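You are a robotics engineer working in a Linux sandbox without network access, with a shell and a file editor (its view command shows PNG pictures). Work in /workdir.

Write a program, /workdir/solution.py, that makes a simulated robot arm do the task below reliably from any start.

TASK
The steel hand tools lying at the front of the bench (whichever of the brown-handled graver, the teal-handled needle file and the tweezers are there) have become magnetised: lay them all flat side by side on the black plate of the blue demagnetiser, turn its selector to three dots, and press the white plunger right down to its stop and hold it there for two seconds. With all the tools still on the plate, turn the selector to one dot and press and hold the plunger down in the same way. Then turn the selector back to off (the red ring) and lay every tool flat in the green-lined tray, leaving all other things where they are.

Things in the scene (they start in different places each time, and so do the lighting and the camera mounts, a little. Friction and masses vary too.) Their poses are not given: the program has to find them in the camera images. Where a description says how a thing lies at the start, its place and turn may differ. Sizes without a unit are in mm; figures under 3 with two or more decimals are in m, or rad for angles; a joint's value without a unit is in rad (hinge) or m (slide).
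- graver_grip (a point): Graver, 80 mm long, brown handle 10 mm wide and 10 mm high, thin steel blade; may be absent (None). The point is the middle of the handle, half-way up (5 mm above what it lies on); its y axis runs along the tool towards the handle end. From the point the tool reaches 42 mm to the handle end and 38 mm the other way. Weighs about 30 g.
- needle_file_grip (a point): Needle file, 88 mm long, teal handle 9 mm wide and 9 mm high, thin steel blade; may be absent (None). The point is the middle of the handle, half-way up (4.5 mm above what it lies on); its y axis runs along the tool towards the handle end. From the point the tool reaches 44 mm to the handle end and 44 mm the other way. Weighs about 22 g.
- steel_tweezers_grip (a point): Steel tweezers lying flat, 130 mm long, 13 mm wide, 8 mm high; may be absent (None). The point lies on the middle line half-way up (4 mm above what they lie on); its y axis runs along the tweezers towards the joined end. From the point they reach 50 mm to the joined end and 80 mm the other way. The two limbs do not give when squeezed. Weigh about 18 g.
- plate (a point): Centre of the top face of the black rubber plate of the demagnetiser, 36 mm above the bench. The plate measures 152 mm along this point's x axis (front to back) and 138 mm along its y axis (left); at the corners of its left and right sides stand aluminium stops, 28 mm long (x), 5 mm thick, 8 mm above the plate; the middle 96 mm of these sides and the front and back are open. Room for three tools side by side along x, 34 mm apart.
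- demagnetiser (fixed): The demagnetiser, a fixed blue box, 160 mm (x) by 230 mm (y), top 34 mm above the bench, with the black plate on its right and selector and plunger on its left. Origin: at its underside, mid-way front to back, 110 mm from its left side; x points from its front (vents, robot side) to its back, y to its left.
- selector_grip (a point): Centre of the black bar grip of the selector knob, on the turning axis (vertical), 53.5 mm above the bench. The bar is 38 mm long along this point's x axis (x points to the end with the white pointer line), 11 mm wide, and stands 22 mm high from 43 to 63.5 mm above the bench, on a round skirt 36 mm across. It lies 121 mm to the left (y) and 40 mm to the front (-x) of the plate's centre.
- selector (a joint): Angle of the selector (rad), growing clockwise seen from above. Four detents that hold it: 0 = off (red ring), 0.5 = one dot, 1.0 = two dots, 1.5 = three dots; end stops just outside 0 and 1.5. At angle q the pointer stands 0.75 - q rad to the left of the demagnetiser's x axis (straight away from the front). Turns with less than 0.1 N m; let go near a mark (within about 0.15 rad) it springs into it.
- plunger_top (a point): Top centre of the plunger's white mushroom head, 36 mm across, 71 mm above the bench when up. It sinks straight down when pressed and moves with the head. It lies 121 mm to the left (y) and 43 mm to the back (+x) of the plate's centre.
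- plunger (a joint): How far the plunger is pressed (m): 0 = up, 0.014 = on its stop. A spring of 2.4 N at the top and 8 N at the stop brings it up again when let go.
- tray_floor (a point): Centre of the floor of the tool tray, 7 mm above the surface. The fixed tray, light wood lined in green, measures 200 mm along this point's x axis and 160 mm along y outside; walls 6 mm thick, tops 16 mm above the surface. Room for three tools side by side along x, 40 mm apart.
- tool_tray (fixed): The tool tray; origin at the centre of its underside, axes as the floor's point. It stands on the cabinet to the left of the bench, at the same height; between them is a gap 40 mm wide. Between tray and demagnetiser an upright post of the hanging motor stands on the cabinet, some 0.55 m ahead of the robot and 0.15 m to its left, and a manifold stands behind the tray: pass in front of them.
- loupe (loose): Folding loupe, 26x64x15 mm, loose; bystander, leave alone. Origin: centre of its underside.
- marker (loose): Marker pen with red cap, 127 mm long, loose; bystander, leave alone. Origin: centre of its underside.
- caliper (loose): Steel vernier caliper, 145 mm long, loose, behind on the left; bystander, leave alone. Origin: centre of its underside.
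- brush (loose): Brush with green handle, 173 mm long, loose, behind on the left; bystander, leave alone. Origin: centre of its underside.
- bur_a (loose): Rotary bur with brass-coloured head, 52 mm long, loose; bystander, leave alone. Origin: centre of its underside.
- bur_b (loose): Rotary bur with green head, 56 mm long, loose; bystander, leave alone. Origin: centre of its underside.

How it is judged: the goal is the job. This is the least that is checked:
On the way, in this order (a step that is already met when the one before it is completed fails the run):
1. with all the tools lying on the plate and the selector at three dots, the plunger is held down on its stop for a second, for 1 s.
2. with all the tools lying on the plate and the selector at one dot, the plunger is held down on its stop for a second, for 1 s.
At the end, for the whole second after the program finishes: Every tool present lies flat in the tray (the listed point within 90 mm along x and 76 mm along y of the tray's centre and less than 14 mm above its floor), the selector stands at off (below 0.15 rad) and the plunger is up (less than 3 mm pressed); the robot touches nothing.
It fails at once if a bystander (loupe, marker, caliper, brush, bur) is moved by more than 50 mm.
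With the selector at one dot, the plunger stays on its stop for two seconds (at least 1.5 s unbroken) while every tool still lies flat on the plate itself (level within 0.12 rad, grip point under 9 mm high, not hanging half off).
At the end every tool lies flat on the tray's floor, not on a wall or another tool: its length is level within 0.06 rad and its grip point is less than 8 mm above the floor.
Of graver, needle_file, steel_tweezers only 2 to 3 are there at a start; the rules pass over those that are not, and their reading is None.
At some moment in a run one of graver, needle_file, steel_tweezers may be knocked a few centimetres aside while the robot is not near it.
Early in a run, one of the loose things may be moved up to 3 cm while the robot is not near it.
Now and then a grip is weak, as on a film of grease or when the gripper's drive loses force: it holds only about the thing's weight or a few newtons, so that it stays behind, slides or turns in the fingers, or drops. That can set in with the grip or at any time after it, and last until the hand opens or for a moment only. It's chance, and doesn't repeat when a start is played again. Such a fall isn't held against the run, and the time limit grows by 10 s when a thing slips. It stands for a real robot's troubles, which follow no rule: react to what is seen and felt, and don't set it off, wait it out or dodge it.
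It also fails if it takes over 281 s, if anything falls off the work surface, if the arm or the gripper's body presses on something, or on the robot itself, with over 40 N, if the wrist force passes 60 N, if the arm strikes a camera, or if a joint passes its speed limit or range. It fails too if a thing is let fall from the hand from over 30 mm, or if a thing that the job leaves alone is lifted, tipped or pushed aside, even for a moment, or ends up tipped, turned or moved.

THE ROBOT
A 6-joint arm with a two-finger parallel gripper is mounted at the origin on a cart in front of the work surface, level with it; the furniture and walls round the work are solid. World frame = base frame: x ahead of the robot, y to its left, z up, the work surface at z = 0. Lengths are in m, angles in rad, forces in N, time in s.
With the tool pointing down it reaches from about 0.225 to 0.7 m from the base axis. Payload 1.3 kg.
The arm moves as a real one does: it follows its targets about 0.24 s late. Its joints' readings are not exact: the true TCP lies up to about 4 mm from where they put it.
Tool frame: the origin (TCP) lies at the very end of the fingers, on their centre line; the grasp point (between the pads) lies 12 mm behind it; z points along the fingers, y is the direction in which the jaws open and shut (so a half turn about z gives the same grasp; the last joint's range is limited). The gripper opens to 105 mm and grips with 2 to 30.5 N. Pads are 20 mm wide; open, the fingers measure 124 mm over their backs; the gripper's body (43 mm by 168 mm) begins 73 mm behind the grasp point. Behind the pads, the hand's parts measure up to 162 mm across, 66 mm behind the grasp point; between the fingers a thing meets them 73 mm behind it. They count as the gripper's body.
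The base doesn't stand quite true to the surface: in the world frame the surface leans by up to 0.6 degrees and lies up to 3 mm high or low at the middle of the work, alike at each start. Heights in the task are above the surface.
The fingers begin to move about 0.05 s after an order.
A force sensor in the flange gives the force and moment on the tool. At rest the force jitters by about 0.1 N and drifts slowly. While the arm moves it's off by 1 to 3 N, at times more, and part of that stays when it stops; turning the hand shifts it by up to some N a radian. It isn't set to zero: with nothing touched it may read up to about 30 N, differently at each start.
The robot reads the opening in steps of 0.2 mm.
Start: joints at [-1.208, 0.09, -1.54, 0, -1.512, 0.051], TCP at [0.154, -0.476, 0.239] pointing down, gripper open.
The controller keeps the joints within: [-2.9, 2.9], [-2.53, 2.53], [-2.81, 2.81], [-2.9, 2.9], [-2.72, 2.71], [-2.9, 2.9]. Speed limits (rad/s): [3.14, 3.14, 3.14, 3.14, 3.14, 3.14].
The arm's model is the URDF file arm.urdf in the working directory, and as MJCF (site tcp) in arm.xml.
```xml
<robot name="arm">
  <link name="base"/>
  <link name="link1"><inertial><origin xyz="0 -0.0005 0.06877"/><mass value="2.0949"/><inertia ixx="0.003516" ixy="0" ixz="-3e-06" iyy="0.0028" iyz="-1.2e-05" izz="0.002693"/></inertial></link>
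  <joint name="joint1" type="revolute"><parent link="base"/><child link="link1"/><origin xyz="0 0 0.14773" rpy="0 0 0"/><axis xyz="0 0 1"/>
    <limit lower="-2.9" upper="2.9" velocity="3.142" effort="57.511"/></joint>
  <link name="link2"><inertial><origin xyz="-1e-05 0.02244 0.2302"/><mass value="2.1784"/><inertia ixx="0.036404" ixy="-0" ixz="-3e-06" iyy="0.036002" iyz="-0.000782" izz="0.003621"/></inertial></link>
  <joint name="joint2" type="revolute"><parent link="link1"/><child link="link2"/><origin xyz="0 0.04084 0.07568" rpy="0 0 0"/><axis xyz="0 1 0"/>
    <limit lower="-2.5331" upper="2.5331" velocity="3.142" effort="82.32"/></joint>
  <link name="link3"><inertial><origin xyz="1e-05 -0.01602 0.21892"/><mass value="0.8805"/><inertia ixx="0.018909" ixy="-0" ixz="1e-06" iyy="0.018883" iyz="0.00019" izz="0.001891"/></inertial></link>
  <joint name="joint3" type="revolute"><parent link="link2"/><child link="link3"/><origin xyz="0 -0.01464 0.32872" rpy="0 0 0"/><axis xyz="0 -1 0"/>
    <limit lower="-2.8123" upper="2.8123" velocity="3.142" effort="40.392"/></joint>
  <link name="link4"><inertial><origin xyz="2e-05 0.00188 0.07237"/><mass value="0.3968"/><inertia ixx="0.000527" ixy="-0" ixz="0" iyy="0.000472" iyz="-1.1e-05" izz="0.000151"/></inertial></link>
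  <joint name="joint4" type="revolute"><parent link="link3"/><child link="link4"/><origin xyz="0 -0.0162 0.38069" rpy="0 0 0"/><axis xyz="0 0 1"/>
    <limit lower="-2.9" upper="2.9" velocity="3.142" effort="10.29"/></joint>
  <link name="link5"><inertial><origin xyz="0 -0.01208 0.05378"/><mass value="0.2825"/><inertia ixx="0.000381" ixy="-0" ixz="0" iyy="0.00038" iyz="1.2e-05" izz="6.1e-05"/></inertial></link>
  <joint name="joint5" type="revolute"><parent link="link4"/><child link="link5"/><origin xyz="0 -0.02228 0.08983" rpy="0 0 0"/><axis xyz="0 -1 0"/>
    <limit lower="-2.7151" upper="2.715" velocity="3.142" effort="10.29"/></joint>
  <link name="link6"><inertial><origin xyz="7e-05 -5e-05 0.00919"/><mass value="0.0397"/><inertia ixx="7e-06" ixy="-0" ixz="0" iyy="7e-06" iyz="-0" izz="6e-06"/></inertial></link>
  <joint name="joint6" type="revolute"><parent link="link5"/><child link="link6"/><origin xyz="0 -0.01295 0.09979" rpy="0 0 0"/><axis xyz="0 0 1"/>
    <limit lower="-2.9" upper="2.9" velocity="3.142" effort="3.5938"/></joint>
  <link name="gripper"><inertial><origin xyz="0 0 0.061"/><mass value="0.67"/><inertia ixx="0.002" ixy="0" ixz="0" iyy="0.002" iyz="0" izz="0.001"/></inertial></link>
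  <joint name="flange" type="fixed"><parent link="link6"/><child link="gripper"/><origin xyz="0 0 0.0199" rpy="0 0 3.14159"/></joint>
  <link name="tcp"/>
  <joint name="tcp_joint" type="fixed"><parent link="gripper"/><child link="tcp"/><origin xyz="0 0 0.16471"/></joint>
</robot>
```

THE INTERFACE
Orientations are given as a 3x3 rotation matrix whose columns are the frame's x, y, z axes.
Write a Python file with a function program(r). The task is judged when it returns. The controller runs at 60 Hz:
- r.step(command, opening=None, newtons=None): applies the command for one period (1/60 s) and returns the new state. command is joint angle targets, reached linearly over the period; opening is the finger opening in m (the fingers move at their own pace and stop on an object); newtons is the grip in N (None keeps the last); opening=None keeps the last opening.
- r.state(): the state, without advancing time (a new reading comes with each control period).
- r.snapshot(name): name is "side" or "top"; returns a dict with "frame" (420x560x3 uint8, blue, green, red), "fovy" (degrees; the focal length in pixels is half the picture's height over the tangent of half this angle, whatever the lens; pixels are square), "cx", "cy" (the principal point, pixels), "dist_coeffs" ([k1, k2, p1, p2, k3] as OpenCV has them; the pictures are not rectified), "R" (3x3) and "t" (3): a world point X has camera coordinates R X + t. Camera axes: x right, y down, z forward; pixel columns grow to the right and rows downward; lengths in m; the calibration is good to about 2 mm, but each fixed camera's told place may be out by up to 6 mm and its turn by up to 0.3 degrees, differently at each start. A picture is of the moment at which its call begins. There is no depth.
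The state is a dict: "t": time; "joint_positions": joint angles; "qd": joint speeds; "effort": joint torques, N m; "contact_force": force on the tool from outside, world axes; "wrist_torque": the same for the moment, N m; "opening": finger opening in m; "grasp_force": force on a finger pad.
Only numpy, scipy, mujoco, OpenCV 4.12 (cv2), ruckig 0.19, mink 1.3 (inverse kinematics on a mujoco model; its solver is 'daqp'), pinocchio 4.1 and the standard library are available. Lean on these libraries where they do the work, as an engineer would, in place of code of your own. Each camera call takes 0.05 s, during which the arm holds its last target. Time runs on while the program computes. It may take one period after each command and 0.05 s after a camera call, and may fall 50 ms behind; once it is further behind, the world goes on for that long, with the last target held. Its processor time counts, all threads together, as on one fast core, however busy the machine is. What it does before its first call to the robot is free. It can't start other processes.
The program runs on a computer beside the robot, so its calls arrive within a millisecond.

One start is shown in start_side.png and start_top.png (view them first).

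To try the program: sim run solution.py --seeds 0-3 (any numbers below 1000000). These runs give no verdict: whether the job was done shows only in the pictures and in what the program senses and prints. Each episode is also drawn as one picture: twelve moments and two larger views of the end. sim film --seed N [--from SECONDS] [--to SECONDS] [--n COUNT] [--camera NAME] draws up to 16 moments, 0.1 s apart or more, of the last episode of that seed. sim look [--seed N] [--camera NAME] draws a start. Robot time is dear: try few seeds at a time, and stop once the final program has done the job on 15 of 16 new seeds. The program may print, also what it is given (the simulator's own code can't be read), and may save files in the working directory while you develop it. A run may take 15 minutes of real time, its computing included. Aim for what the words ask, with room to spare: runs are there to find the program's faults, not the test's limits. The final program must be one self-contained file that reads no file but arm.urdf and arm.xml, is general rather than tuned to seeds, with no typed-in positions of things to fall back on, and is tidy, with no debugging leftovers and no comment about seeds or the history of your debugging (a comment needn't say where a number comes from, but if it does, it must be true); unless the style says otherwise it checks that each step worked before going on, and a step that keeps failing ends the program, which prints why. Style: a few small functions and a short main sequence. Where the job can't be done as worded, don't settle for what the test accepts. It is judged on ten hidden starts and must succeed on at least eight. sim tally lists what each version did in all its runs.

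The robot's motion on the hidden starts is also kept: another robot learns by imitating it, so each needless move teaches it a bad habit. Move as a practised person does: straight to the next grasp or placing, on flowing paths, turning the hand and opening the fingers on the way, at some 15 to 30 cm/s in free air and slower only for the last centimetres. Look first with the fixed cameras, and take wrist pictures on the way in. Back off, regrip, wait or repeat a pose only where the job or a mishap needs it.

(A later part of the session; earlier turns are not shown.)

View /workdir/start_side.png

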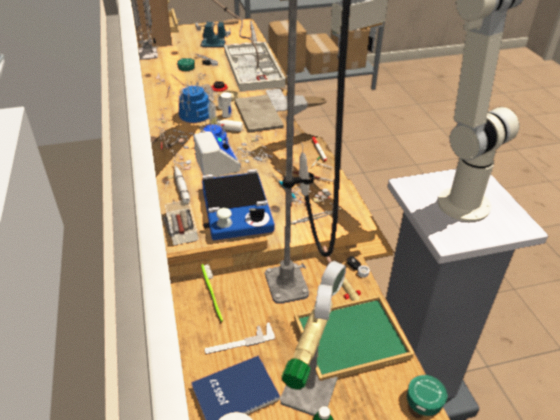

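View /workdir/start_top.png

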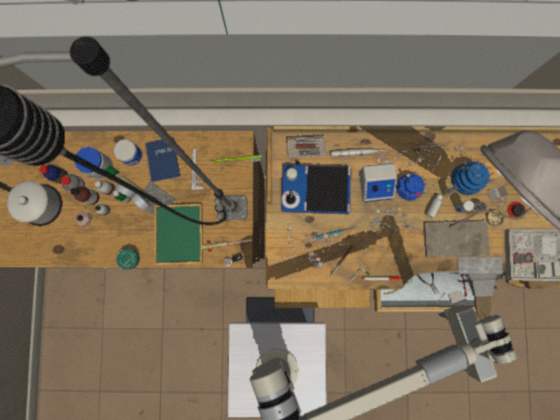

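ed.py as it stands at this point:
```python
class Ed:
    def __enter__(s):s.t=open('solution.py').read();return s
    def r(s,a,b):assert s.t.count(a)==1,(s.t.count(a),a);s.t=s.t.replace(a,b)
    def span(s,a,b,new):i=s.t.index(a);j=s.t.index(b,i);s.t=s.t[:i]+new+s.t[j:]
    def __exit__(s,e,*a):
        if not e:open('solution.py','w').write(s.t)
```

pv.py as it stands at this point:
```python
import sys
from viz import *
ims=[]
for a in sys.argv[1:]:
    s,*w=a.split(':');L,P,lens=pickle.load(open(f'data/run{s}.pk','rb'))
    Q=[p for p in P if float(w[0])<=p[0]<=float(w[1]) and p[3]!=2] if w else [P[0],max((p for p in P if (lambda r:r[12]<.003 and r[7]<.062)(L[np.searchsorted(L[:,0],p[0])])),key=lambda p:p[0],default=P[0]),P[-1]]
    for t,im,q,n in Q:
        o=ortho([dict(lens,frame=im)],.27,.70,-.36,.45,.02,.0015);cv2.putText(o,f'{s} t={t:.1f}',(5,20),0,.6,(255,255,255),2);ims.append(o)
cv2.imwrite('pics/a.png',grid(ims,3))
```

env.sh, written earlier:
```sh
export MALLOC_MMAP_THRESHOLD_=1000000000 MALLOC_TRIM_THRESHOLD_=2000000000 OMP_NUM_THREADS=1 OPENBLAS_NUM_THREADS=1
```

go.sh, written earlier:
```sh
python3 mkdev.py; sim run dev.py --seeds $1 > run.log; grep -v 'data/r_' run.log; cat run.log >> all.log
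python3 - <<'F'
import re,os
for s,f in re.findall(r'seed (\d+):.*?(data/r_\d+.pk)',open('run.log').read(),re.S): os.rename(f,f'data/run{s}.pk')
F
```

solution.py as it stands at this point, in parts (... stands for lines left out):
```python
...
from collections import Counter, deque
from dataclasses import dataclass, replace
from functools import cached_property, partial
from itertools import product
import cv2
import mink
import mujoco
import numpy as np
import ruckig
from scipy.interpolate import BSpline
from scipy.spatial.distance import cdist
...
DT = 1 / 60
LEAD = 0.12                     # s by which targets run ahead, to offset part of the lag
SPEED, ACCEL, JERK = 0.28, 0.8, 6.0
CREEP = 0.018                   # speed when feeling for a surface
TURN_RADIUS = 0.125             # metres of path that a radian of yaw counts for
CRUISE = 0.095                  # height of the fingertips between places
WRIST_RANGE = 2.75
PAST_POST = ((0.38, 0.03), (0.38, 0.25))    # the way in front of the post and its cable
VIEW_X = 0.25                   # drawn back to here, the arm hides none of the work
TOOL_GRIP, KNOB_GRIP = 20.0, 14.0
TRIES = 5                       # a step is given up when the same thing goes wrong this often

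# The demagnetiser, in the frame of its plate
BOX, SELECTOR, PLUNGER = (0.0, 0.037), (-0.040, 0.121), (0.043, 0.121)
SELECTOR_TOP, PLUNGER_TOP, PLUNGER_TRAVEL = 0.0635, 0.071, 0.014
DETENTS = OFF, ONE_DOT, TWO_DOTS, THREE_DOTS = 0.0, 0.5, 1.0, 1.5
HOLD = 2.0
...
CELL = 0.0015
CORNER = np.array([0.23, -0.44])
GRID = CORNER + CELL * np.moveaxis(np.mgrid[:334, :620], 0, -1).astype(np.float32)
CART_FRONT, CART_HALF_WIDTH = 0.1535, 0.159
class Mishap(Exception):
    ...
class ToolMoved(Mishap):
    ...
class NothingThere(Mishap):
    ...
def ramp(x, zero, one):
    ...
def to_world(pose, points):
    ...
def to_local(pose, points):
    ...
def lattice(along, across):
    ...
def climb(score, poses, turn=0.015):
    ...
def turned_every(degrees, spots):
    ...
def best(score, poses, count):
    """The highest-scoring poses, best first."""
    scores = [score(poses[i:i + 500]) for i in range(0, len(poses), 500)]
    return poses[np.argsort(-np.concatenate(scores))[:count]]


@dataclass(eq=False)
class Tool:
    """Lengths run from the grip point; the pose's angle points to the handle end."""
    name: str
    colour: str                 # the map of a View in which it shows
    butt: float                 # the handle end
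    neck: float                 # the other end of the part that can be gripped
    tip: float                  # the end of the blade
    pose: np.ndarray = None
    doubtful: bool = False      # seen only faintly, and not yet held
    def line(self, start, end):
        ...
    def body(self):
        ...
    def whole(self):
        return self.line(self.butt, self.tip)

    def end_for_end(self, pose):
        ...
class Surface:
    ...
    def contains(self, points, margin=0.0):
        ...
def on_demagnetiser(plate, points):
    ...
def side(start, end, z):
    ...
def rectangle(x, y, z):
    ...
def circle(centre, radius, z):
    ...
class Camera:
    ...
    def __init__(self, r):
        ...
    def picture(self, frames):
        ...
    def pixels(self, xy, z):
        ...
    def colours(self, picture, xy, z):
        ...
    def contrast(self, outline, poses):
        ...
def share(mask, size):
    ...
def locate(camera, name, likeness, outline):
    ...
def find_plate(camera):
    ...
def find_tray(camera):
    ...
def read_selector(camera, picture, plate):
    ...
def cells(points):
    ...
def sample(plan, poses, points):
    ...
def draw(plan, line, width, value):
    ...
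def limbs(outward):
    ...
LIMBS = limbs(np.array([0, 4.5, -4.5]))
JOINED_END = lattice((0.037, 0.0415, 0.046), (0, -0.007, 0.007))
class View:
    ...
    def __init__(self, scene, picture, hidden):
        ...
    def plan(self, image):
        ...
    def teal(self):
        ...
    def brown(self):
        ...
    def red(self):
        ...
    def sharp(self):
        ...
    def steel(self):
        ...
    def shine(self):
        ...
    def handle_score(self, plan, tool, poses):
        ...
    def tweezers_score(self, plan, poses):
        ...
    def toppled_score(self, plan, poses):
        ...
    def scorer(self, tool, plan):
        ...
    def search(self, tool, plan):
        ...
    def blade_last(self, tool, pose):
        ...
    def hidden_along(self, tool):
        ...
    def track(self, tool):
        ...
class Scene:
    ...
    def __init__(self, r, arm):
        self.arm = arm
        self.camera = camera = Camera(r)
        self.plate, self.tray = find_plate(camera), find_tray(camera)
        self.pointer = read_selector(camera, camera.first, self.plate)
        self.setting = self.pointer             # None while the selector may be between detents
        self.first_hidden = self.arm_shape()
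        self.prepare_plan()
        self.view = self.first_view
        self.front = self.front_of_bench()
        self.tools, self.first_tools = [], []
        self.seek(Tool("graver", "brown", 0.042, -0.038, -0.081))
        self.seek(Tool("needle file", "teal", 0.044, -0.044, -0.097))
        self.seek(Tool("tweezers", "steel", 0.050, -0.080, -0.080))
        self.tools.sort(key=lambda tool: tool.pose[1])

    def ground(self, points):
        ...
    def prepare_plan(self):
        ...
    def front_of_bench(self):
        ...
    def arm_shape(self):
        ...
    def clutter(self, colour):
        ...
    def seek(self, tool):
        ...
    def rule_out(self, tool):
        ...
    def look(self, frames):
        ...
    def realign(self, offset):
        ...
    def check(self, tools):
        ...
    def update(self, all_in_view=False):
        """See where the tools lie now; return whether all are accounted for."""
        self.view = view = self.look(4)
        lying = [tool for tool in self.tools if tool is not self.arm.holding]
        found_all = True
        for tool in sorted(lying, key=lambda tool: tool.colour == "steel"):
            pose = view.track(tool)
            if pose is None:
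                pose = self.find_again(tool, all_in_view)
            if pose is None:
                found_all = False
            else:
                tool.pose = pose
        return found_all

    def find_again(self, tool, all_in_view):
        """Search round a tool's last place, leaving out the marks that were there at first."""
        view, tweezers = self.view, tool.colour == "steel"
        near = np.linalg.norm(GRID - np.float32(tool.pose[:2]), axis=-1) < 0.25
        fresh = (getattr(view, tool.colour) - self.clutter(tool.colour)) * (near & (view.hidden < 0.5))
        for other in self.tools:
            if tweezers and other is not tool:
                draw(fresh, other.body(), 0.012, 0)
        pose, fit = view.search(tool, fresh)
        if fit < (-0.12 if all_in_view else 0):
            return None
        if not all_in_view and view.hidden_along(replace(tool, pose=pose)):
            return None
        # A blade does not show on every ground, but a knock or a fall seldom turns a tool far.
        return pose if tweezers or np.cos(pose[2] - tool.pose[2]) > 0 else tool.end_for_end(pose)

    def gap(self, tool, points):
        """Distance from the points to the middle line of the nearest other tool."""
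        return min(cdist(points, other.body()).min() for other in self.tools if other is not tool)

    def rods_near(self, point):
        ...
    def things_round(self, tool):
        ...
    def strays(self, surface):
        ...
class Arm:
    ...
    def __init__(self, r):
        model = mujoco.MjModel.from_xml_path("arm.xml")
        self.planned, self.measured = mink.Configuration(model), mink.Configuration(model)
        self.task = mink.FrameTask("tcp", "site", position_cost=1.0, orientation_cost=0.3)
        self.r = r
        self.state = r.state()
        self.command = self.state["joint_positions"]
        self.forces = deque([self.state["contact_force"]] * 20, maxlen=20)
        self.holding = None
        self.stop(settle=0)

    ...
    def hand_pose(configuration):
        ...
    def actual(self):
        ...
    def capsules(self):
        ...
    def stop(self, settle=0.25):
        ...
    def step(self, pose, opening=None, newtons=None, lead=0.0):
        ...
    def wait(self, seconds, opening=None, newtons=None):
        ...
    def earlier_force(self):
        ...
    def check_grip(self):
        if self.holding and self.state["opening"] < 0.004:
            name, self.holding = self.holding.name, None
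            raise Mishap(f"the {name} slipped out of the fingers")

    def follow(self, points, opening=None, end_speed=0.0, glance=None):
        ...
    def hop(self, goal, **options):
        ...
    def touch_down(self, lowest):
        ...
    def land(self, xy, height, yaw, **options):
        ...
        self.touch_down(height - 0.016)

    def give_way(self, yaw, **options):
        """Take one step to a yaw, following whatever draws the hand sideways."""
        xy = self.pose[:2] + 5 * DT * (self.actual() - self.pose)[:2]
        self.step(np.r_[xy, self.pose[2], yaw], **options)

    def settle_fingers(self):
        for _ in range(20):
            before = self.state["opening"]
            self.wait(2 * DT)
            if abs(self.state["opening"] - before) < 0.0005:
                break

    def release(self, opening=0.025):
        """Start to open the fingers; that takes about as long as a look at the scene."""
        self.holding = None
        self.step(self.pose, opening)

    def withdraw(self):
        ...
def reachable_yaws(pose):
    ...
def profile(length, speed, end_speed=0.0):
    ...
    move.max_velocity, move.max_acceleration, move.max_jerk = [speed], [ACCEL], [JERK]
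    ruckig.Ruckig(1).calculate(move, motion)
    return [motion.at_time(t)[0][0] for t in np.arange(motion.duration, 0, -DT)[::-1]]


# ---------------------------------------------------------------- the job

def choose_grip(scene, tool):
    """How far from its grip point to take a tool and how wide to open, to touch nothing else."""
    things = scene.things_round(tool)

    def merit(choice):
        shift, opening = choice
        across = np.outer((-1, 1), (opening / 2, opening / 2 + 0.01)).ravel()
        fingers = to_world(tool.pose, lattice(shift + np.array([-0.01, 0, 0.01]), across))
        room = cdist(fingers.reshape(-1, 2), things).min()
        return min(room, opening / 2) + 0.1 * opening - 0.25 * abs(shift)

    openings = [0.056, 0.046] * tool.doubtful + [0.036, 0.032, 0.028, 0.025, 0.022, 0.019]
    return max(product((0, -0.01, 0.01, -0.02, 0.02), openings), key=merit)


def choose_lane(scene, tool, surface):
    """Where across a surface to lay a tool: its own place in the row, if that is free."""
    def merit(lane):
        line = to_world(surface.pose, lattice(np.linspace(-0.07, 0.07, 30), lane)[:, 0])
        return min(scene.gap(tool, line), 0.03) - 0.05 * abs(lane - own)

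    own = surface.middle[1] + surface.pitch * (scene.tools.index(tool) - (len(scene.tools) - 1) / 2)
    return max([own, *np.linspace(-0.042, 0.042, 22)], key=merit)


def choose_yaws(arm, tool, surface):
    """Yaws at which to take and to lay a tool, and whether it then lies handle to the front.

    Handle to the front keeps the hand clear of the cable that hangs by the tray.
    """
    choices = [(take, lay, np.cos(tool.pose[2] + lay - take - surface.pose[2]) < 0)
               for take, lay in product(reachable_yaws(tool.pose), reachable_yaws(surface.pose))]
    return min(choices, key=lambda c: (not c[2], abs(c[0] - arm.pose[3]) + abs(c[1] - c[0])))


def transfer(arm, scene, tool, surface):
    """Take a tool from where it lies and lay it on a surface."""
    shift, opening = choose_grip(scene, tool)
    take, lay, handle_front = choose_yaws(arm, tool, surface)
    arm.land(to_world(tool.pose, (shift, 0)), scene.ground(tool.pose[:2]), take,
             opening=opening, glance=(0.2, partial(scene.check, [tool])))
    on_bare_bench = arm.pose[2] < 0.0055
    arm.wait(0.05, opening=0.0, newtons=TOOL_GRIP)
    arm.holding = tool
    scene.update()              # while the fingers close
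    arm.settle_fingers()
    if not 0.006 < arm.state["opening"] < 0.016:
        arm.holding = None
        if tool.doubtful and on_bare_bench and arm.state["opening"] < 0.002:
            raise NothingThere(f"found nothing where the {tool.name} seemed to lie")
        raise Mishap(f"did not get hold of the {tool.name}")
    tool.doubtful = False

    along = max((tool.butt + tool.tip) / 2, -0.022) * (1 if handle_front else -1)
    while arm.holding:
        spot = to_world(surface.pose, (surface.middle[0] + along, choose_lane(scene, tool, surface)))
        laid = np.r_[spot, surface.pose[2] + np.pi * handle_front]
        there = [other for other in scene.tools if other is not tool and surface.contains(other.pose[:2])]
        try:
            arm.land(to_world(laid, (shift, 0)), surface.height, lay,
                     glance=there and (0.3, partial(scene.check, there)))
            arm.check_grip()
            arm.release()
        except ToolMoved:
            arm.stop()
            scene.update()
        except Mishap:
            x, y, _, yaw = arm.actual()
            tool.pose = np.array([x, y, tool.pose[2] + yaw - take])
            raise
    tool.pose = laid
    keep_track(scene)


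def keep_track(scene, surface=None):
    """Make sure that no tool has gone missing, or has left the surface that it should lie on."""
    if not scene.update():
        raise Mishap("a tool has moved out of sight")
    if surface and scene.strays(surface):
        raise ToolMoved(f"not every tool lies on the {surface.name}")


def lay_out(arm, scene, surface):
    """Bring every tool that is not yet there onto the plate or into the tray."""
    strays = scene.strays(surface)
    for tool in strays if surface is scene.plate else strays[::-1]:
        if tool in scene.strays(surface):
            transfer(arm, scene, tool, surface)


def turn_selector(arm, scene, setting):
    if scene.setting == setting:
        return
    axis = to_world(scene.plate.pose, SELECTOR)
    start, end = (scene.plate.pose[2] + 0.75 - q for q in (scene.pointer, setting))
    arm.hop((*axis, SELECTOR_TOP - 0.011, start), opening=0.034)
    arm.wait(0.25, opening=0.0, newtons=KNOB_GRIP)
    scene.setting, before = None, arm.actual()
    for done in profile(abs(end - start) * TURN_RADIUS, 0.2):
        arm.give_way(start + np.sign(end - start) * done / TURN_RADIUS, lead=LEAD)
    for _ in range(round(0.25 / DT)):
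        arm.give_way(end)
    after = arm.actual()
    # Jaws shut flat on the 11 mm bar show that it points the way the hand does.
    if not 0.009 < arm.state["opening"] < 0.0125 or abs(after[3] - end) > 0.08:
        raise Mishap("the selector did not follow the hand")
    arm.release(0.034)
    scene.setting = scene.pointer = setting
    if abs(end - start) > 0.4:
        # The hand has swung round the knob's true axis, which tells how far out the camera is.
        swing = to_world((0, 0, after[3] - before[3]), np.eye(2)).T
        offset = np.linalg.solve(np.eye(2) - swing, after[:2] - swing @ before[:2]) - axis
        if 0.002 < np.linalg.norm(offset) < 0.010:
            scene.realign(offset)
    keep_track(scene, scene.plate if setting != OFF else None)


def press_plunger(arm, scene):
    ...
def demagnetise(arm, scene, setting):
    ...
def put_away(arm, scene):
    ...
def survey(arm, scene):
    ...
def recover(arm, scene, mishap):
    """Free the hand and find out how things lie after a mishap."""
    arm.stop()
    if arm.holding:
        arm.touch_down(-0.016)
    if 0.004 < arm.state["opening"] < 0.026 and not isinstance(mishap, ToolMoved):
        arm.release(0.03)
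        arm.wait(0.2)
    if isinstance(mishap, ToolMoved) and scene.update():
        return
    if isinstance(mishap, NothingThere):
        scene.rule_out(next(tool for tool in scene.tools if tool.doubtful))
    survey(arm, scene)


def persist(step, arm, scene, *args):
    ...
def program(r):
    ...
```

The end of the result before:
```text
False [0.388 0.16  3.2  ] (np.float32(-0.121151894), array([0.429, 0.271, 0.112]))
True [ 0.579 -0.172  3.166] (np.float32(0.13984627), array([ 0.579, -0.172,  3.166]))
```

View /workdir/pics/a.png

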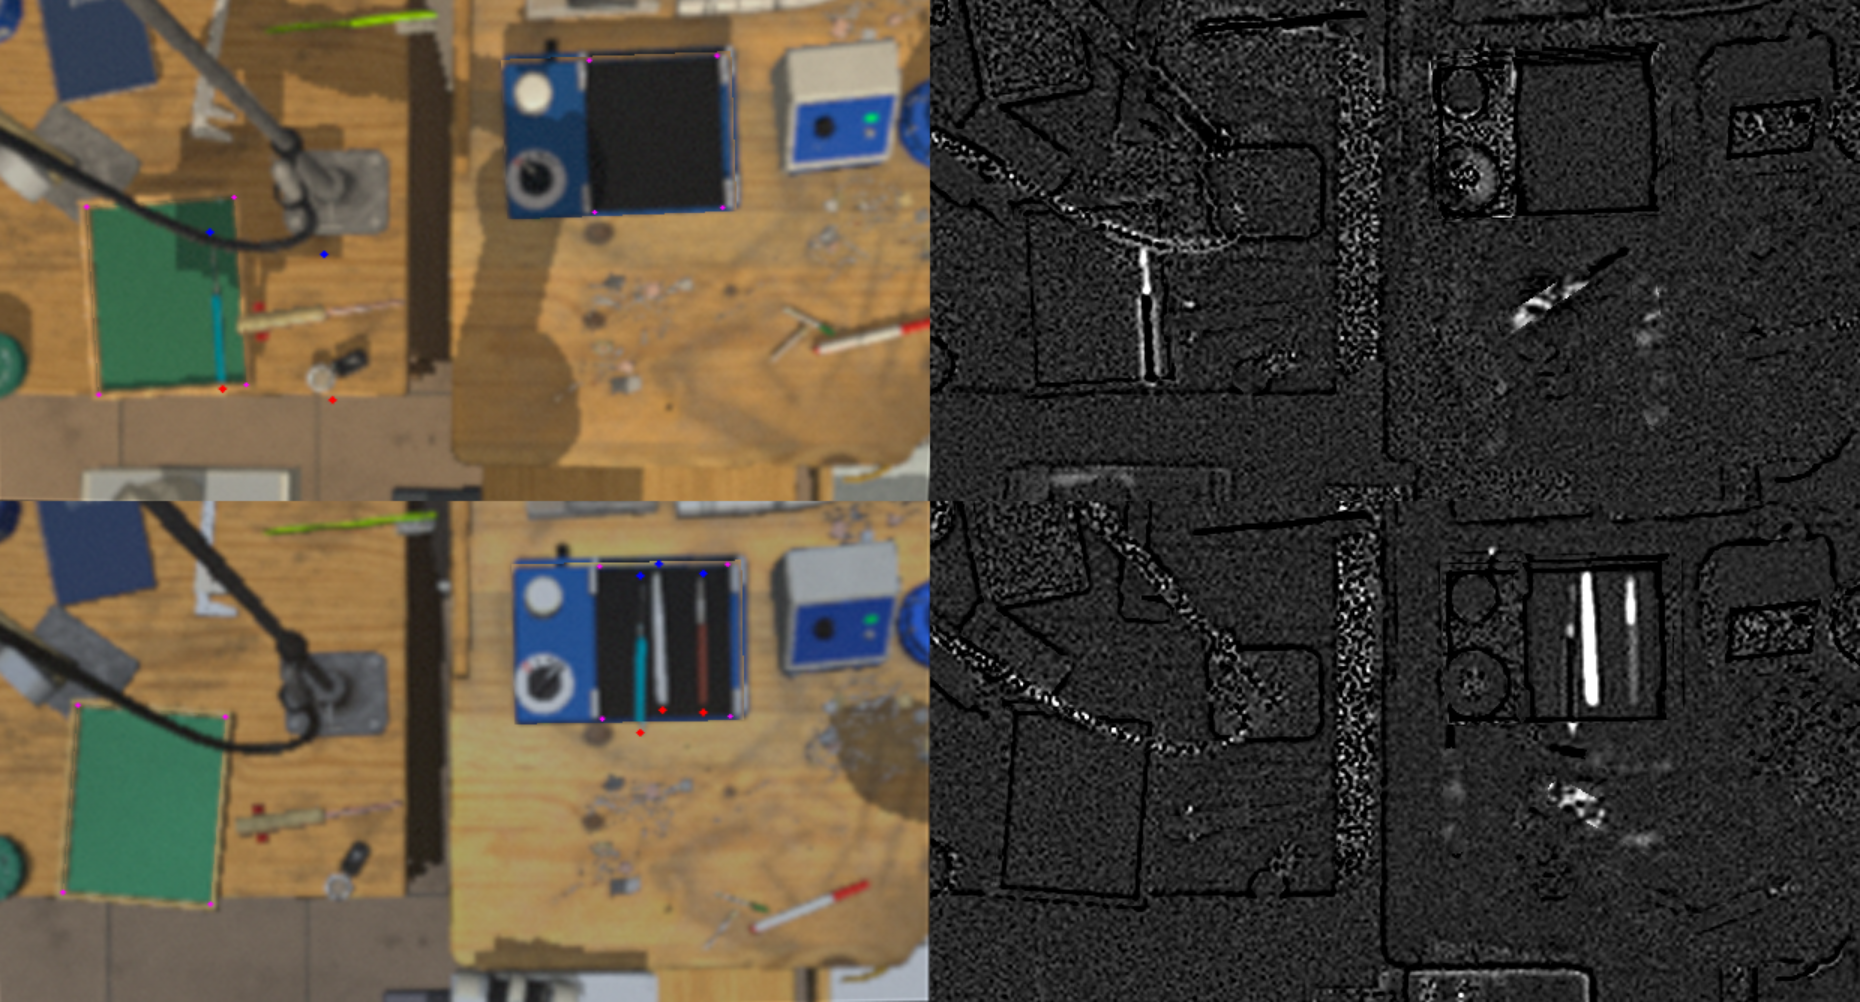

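```bash
cd /workdir; . ./env.sh; cat > e7.py <<'E'
from ed import Ed
with Ed() as e:
    e.r("((0.38, 0.03), (0.38, 0.25))","((0.39, 0.03), (0.40, 0.25))")
    e.r("(-0.12 if all_in_view else 0)","(-0.1 if all_in_view else 0)")
    e.r("        return min(room, opening / 2) + 0.1 * opening - 0.25 * abs(shift)","        return min(room, opening / 2) + 2 * min(room, 0.008) + 0.1 * opening - 0.25 * abs(shift)")
    e.r("product((0, -0.01, 0.01, -0.02, 0.02), openings)","product((0, -0.01, 0.01, -0.02, 0.02, -0.03, 0.03), openings)")
    e.span("def transfer(","    along = max(",'''def take_hold(arm, scene, tool, shift, opening, yaw):
    spot, ground = to_world(tool.pose, (shift, 0)), scene.ground(tool.pose[:2])
    arm.land(spot, ground, yaw, opening=opening, glance=(0.2, partial(scene.check, [tool])))
    right_down = arm.pose[2] < ground + 0.0065
    if not right_down and scene.gap(tool, [spot]) < 0.025:
        arm.spread(opening + 0.036)
        raise Mishap(f"had to draw another tool away from the {tool.name}")
    arm.wait(0.05, opening=0.0, newtons=TOOL_GRIP)
    arm.holding = tool
    scene.update()              # while the fingers close
    arm.settle_fingers()
    if not 0.005 < arm.state["opening"] < 0.016:
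        arm.holding = None
        if tool.doubtful and right_down and arm.state["opening"] < 0.002:
            raise NothingThere(f"found nothing where the {tool.name} seemed to lie")
        raise Mishap(f"did not get hold of the {tool.name}")
    tool.doubtful = False


def transfer(arm, scene, tool, surface):
    """Take a tool from where it lies and lay it on a surface."""
    shift, opening = choose_grip(scene, tool)
    take, lay, handle_front = choose_yaws(arm, tool, surface)
    take_hold(arm, scene, tool, shift, opening, take)
''')
    e.r("    def settle_fingers",'''    def spread(self, opening):
        """Open the fingers while bearing down, to draw aside what lies under one of them."""
        x, y, z, yaw = self.pose
        self.pose = np.array([x, y, z - 0.005, yaw])
        self.wait(0.25)
        for width in np.linspace(self.state["opening"], opening, 30):
            self.step(self.pose, width, TOOL_GRIP)

    def settle_fingers''')
    e.span("    strays = scene.strays(surface)\n    for tool in strays if","def turn_selector",'''    for _ in range(len(scene.tools) + TRIES):
        strays = scene.strays(surface)
        if not strays:
            return
        transfer(arm, scene, strays[0 if surface is scene.plate else -1], surface)
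    raise Mishap(f"the tools do not stay on the {surface.name}")


''')
E
python3 e7.py; cat >> mkdev.py <<'E'
if os.environ.get('SQUEEZE'):open('dev.py','a').write('''
def _program(r):
    arm=Arm(r);scene=Scene(r,arm)
    try:
        persist(lay_out,arm,scene,scene.plate)
        a,b=scene.tools[-2:];arm.land((a.pose[:2]+b.pose[:2])/2,.036,scene.plate.pose[2],opening=.06);arm.wait(.6,0.,15);print('squeezed',arm.state['opening']);arm.wait(.4,.04);survey(arm,scene)
        scene.setting=scene.pointer=0;globals()['read_selector']=lambda *a:0
        persist(put_away,arm,scene);print('OK')
    except Mishap as e:print(e)
''')
E
SQUEEZE=1 sh go.sh 5,105,107,146; python3 pv.py 5 105 107 146
```

View /workdir/pics/a.png

```text
seed 5: ran (40.77 s, 0.75 s of it while the program computed)
  peaks (forces smoothed over 0.04 s; joint_speed as a share of its limit): {'wrist_N': 12.18, 'joint_speed': 0.3}
  printed:
      0.0 search tweezers [ 0.3849 -0.2225  2.9933] 0.13 was None
      5.9 laid tweezers plate z=0.0397
      10.3 laid graver plate z=0.0396
    squeezed 0.020584
      14.8 search graver [ 0.5928 -0.1672  3.1678] 0.78 was [ 0.5906 -0.1554  3.1753]
      14.8 search tweezers [ 0.5937 -0.1795  3.1491] 0.11 was [ 0.5964 -0.1932  3.1753]
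    17.9 s: did not get hold of the graver
    23.3 s: did not get hold of the graver
    28.6 s: did not get hold of the graver
    33.9 s: did not get hold of the graver
    39.3 s: did not get hold of the graver
    put_away keeps failing: did not get hold of the graver
seed 105: ran (55.98 s, 0.56 s of it while the program computed)
  peaks (forces smoothed over 0.04 s; joint_speed as a share of its limit): {'wrist_N': 11.85, 'joint_speed': 0.51}
  printed:
      0.0 search tweezers [ 0.3454 -0.2695  1.9086] 0.09 was None
      5.8 laid tweezers plate z=0.0398
      10.3 laid needle file plate z=0.0395
      15.2 laid graver plate z=0.0395
    squeezed 0.018600000000000002
      19.7 search needle file [ 0.5875 -0.168  -0.0562] 0.83 was [ 0.5858 -0.1809  3.0766]
      19.7 search graver [ 0.59   -0.1553  3.0778] 0.80 was [ 0.5897 -0.1403  3.0578]
    22.7 s: did not get hold of the graver
    28.1 s: did not get hold of the graver
      30.4 search needle file [ 0.558  -0.1548  3.1228] 0.74 was [ 0.588  -0.1622  3.0928]
      30.4 grip graver (-0.03, 0.036)
      37.4 laid graver tray z=0.0056
      45.0 laid needle file tray z=0.0057
      52.9 laid tweezers tray z=0.0058
    OK
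seed 107: ran (73.16 s, 0.69 s of it while the program computed)
  peaks (forces smoothed over 0.04 s; joint_speed as a share of its limit): {'wrist_N': 19.75, 'joint_speed': 0.65}
  printed:
      0.0 search tweezers [ 0.4282 -0.1434  0.8975] 0.15 was None
      5.6 laid graver plate z=0.0399
      11.0 laid tweezers plate z=0.0396
      16.5 laid needle file plate z=0.0395
    squeezed 0.020088
      21.0 search tweezers [ 0.573  -0.1573  3.098 ] 0.07 was [ 0.5708 -0.1728  3.0916]
    24.1 s: had to draw another tool away from the needle file
      26.1 search tweezers [ 0.5779 -0.1657  2.9596] 0.14 was [ 0.573  -0.1573  3.098 ]
    28.3 s: the hand met something
      30.3 grip needle file (0, 0.025)
    32.4 s: the hand met something
    36.7 s: the hand met something
      38.7 grip needle file (0, 0.032)
    40.8 s: the hand met something
      42.8 grip needle file (0, 0.025)
    45.6 s: had to draw another tool away from the needle file
      47.7 grip needle file (-0.02, 0.019)
      54.4 laid needle file tray z=0.0056
      54.4 grip tweezers (0, 0.025)
      58.3 search needle file [0.4195 0.4058 6.1724] 0.80 was [0.4024 0.3806 3.0291]
      62.2 laid tweezers tray z=0.0055
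      70.0 laid graver tray z=0.0059
    OK
seed 146: ran (41.38 s, 0.42 s of it while the program computed)
  peaks (forces smoothed over 0.04 s; joint_speed as a share of its limit): {'wrist_N': 10.46, 'joint_speed': 0.64}
  printed:
      0.0 search tweezers [ 0.3969 -0.1864  4.2549] -0.11 was None
      0.0 grip needle file (0.01, 0.036)
      6.0 laid needle file plate z=0.0399
      11.2 laid graver plate z=0.0398
    squeezed 0.018600000000000002
      15.7 search needle file [ 0.5943 -0.173   0.0562] 0.80 was [ 0.5951 -0.1872  3.1878]
    18.8 s: did not get hold of the graver
    24.1 s: did not get hold of the graver
    29.4 s: did not get hold of the graver
    34.7 s: did not get hold of the graver
    40.1 s: did not get hold of the graver
    put_away keeps failing: did not get hold of the graver
seed 5 drawn, picture: /workdir/pics/film_214_5.png
seed 105 drawn, picture: /workdir/pics/film_214_105.png
seed 107 drawn, picture: /workdir/pics/film_214_107.png
seed 146 drawn, picture: /workdir/pics/film_214_146.png
4 run
```

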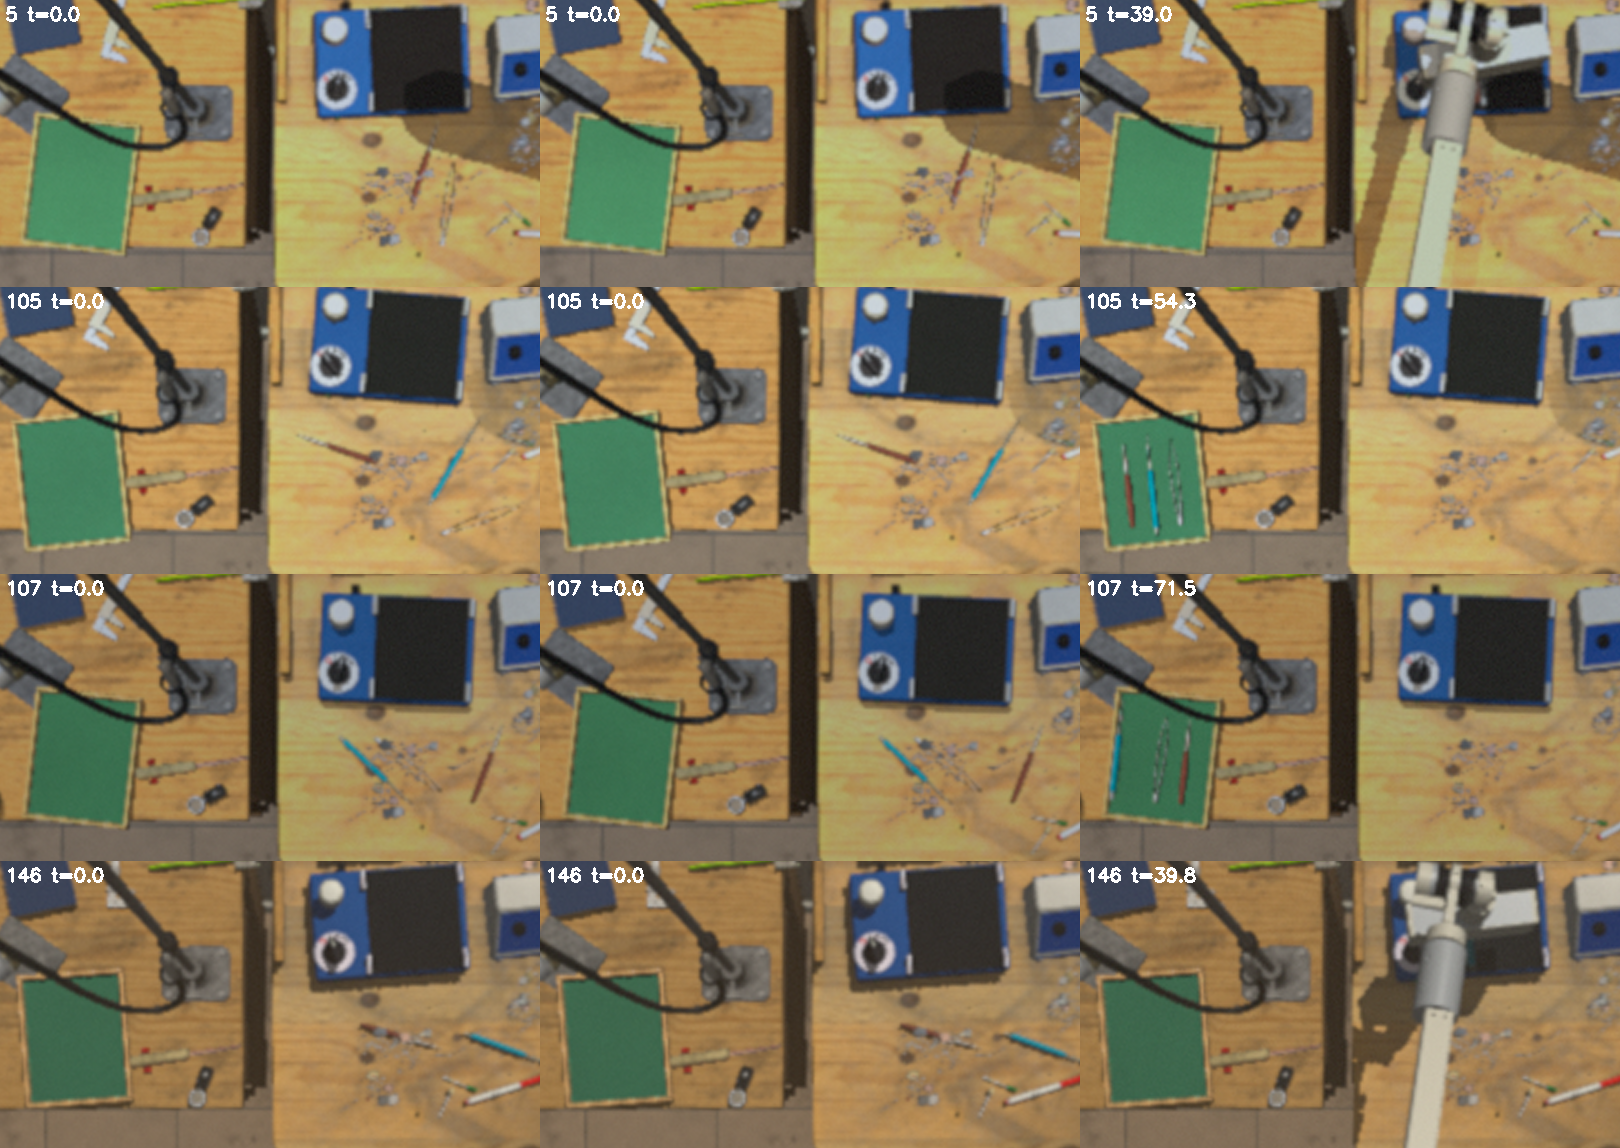

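```bash
cd /workdir; . ./env.sh; cat > e8.py <<'E'
from ed import Ed
with Ed() as e:
    e.span("    def spread(","    def settle_fingers","")
    e.r("    pose: np.ndarray = None\n","    tang: float = 0.0           # steel that sticks out past the handle end\n    pose: np.ndarray = None\n")
    e.r("self.line(self.butt, self.tip)","self.line(self.butt + self.tang, self.tip)");e.r("-0.044, -0.097)","-0.044, -0.097, tang=0.009)")
    e.r("if tool is not self.arm.holding]","if tool not in self.arm.holding]")
    e.r('''nearest other tool."""
        return min(cdist(points, other.body()).min() for other in self.tools if other is not tool)''','''nearest other tool that is not in hand."""
        others = [other for other in self.tools if other not in (tool, *self.arm.holding)]
        return min((cdist(points, other.body()).min() for other in others), default=np.inf)''')
    e.r("name, self.holding = self.holding.name, None","name, self.holding = self.holding[0].name, []")
    e.span("def choose_grip","def choose_lane",'''def choose_grip(scene, tool):
    """How far from its grip point to take a tool and how wide to open, to touch nothing else."""
    things = to_local(tool.pose, scene.things_round(tool))
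    wanted = 0.056 if tool.doubtful else 0.036

    def merit(choice):
        shift, opening = choice
        along, across = abs(things - (shift, 0)).T - [[0.01], [opening / 2]]
        room = np.hypot(np.maximum(along, 0), np.maximum(abs(across - 0.005) - 0.005, 0)).min()
        between = ((along < 0.004) & (across < 0)).any()
        return (min(room, opening / 2, wanted / 2) + 2 * min(room, 0.008) - 0.015 * between
                - 0.1 * abs(opening - wanted) - 0.25 * abs(shift))

    return max(product((0, -0.01, 0.01, -0.02, 0.02, -0.03, 0.03),
                       (0.056, 0.046, 0.036, 0.032, 0.028, 0.025, 0.022, 0.019)), key=merit)


''')
    e.span("def choose_yaws","def keep_track",'''def choose_yaws(arm, tool, surface):
    """Yaws at which to take and to lay a tool, handle to the front if the wrist allows it.

    Handle to the front keeps the hand clear of the cable that hangs by the tray.
    """
    def cost(yaws):
        take, lay = yaws
        handle_back = np.cos(tool.pose[2] + lay - take - surface.pose[2]) > 0
        return handle_back, abs(take - arm.pose[3]) + abs(lay - take)

    return min(product(reachable_yaws(tool.pose), reachable_yaws(surface.pose)), key=cost)


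def take_hold(arm, scene, tool, yaw):
    """Grip a tool, with any other that lies hard against it; return their poses in the hand."""
    shift, opening = choose_grip(scene, tool)
    hand, ground = np.r_[to_world(tool.pose, (shift, 0)), yaw], scene.ground(tool.pose[:2])
    arm.land(hand[:2], ground, yaw, opening=opening, glance=(0.2, partial(scene.check, [tool])))
    right_down = arm.pose[2] < ground + 0.0055
    arm.wait(0.05, opening=0.0, newtons=TOOL_GRIP)
    beside = [other for other in scene.tools if other is not tool
              and (abs(to_local(hand, other.body())) < (0.012, opening / 2)).all(1).any()]
    arm.holding = [tool, *beside]
    scene.update()              # while the fingers close
    arm.settle_fingers()
    width = arm.state["opening"]
    arm.holding = [tool, *beside] if width > 0.016 else [tool]
    if not 0.005 < width / len(arm.holding) < 0.016:
        arm.holding = []
        if tool.doubtful and right_down and width < 0.002:
            raise NothingThere(f"found nothing where the {tool.name} seemed to lie")
        raise Mishap(f"did not get hold of the {tool.name}")
    tool.doubtful = False
    row = sorted(arm.holding, key=lambda held: to_local(hand, held.pose[:2])[1])
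    return {held: np.array([to_local(hand, held.pose[:2])[0], width * ((i + 0.5) / len(row) - 0.5),
                            np.pi * (np.cos(held.pose[2] - yaw) < 0)]) for i, held in enumerate(row)}


def lay_down(arm, scene, load, surface, yaw):
    """Lay what is in the hand along a free lane of a surface."""
    ends = [to_world(pose, (end, 0))[0] for tool, pose in load.items()
            for end in (tool.butt + tool.tang, tool.tip)]
    there = [tool for tool in scene.tools if tool not in load and surface.contains(tool.pose[:2])]
    while arm.holding:
        middle = to_world(surface.pose, (surface.middle[0], choose_lane(scene, arm.holding[0], surface)))
        try:
            arm.land(to_world((*middle, yaw), (-(min(ends) + max(ends)) / 2, 0)), surface.height, yaw,
                     glance=(0.3, partial(scene.check, there)) if there else None)
            arm.check_grip()
            arm.release()
        except ToolMoved:           # the lane may no longer be free
            arm.stop()
            scene.update()
        finally:
            hand = arm.actual()[[0, 1, 3]]
            for tool, pose in load.items():
                tool.pose = np.r_[to_world(hand, pose[:2]), hand[2] + pose[2]]


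def transfer(arm, scene, tool, surface):
    take, lay = choose_yaws(arm, tool, surface)
    load = take_hold(arm, scene, tool, take)
    lay_down(arm, scene, load, surface, lay)
    keep_track(scene)


''')
    e.r("def release(self, opening=0.025):","def release(self, wider=0.015):");e.r("        self.holding = None\n        self.step(self.pose, opening)",'        self.holding = []\n        self.step(self.pose, self.state["opening"] + wider)')
    e.r("        self.holding = None\n","        self.holding = []\n");e.r("arm.release(0.034)","arm.release(wider=0.023)");e.r("arm.release(0.03)","arm.release()")
E
python3 e8.py && python3 off.py 0 72 | egrep '\[\(|MOVED|cannot'| sed 's/\[[^(]*\[(/[(/' && SQUEEZE=1 sh go.sh 5,107,146; python3 pv.py 5 107 146
```

View /workdir/pics/a.png

```text
3 [(-0.02, 0.056)] 7 0.54 0.021 
4 [(0, 0.025)] 7 0.54 0.023 
10 [(0.03, 0.036), (0, 0.032)] 14 0.56 0.019 
11 [(0.02, 0.036)] 4 0.59 0.012 
14 [(0.02, 0.036)] 5 0.72 0.020 
32 [(0, 0.056)] 2 0.55 0.022 
36 [(0.02, 0.036)] 21 0.55 0.015 
37 [(0, 0.025)] 2 0.49 0.017 
41 [(0, 0.032)] 20 0.48 0.011 
43 [(0, 0.032)] 9 0.49 0.015 
45 [(-0.01, 0.036), (0.02, 0.036)] 4 0.43 0.014 
54 [(0, 0.028)] 29 0.38 0.018 
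56 [(0, 0.025)] 4 0.50 0.023 
59 [(0, 0.032)] 9 0.59 0.019 
60 [(0.02, 0.036)] 18 0.46 0.016 
64 [(0.02, 0.036), (-0.01, 0.046)] 10 0.42 0.021 
seed 5: ran (24.82 s, 0.62 s of it while the program computed)
  peaks (forces smoothed over 0.04 s; joint_speed as a share of its limit): {'wrist_N': 12.18, 'joint_speed': 0.3}
  printed:
      0.0 search tweezers [ 0.3849 -0.2225  2.9933] 0.13 was None
      5.8 laid tweezers plate z=0.0397
      10.2 laid graver plate z=0.0396
    squeezed 0.020584
      14.7 search graver [ 0.589  -0.1675  0.0262] 0.78 was [ 0.591  -0.1557  3.1752]
      14.7 search tweezers [ 0.594  -0.1797  3.1303] 0.06 was [ 0.5964 -0.1934  3.1752]
      14.7 grip graver (0, 0.056)
      21.6 laid graver tray z=0.0059
    OK
seed 107: ran (38.53 s, 0.32 s of it while the program computed)
  peaks (forces smoothed over 0.04 s; joint_speed as a share of its limit): {'wrist_N': 11.66, 'joint_speed': 0.65}
  printed:
      0.0 search tweezers [ 0.4282 -0.1434  0.8975] 0.15 was None
      5.4 laid graver plate z=0.0399
      10.9 laid tweezers plate z=0.0396
      16.4 laid needle file plate z=0.0395
    squeezed 0.020088
      20.9 search tweezers [ 0.573  -0.1571  3.098 ] 0.08 was [ 0.5706 -0.1727  3.0915]
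      20.9 grip needle file (0, 0.056)
      27.6 laid needle file tray z=0.0060
      35.4 laid graver tray z=0.0059
    OK
seed 146: ran (30.41 s, 0.31 s of it while the program computed)
  peaks (forces smoothed over 0.04 s; joint_speed as a share of its limit): {'wrist_N': 10.72, 'joint_speed': 0.64}
  printed:
      0.0 search tweezers [ 0.3969 -0.1864  4.2549] -0.11 was None
      0.0 grip needle file (0.01, 0.036)
      6.0 laid needle file plate z=0.0399
    9.2 s: the graver slipped out of the fingers
      16.1 laid graver plate z=0.0395
    squeezed 0.018600000000000002
      20.6 search needle file [ 0.5965 -0.171   3.1828] 0.82 was [ 0.5949 -0.1855  3.1838]
      20.6 grip graver (0, 0.056)
      27.3 laid graver tray z=0.0059
    OK
seed 5 drawn, picture: /workdir/pics/film_217_5.png
seed 107 drawn, picture: /workdir/pics/film_217_107.png
seed 146 drawn, picture: /workdir/pics/film_217_146.png
3 run
```

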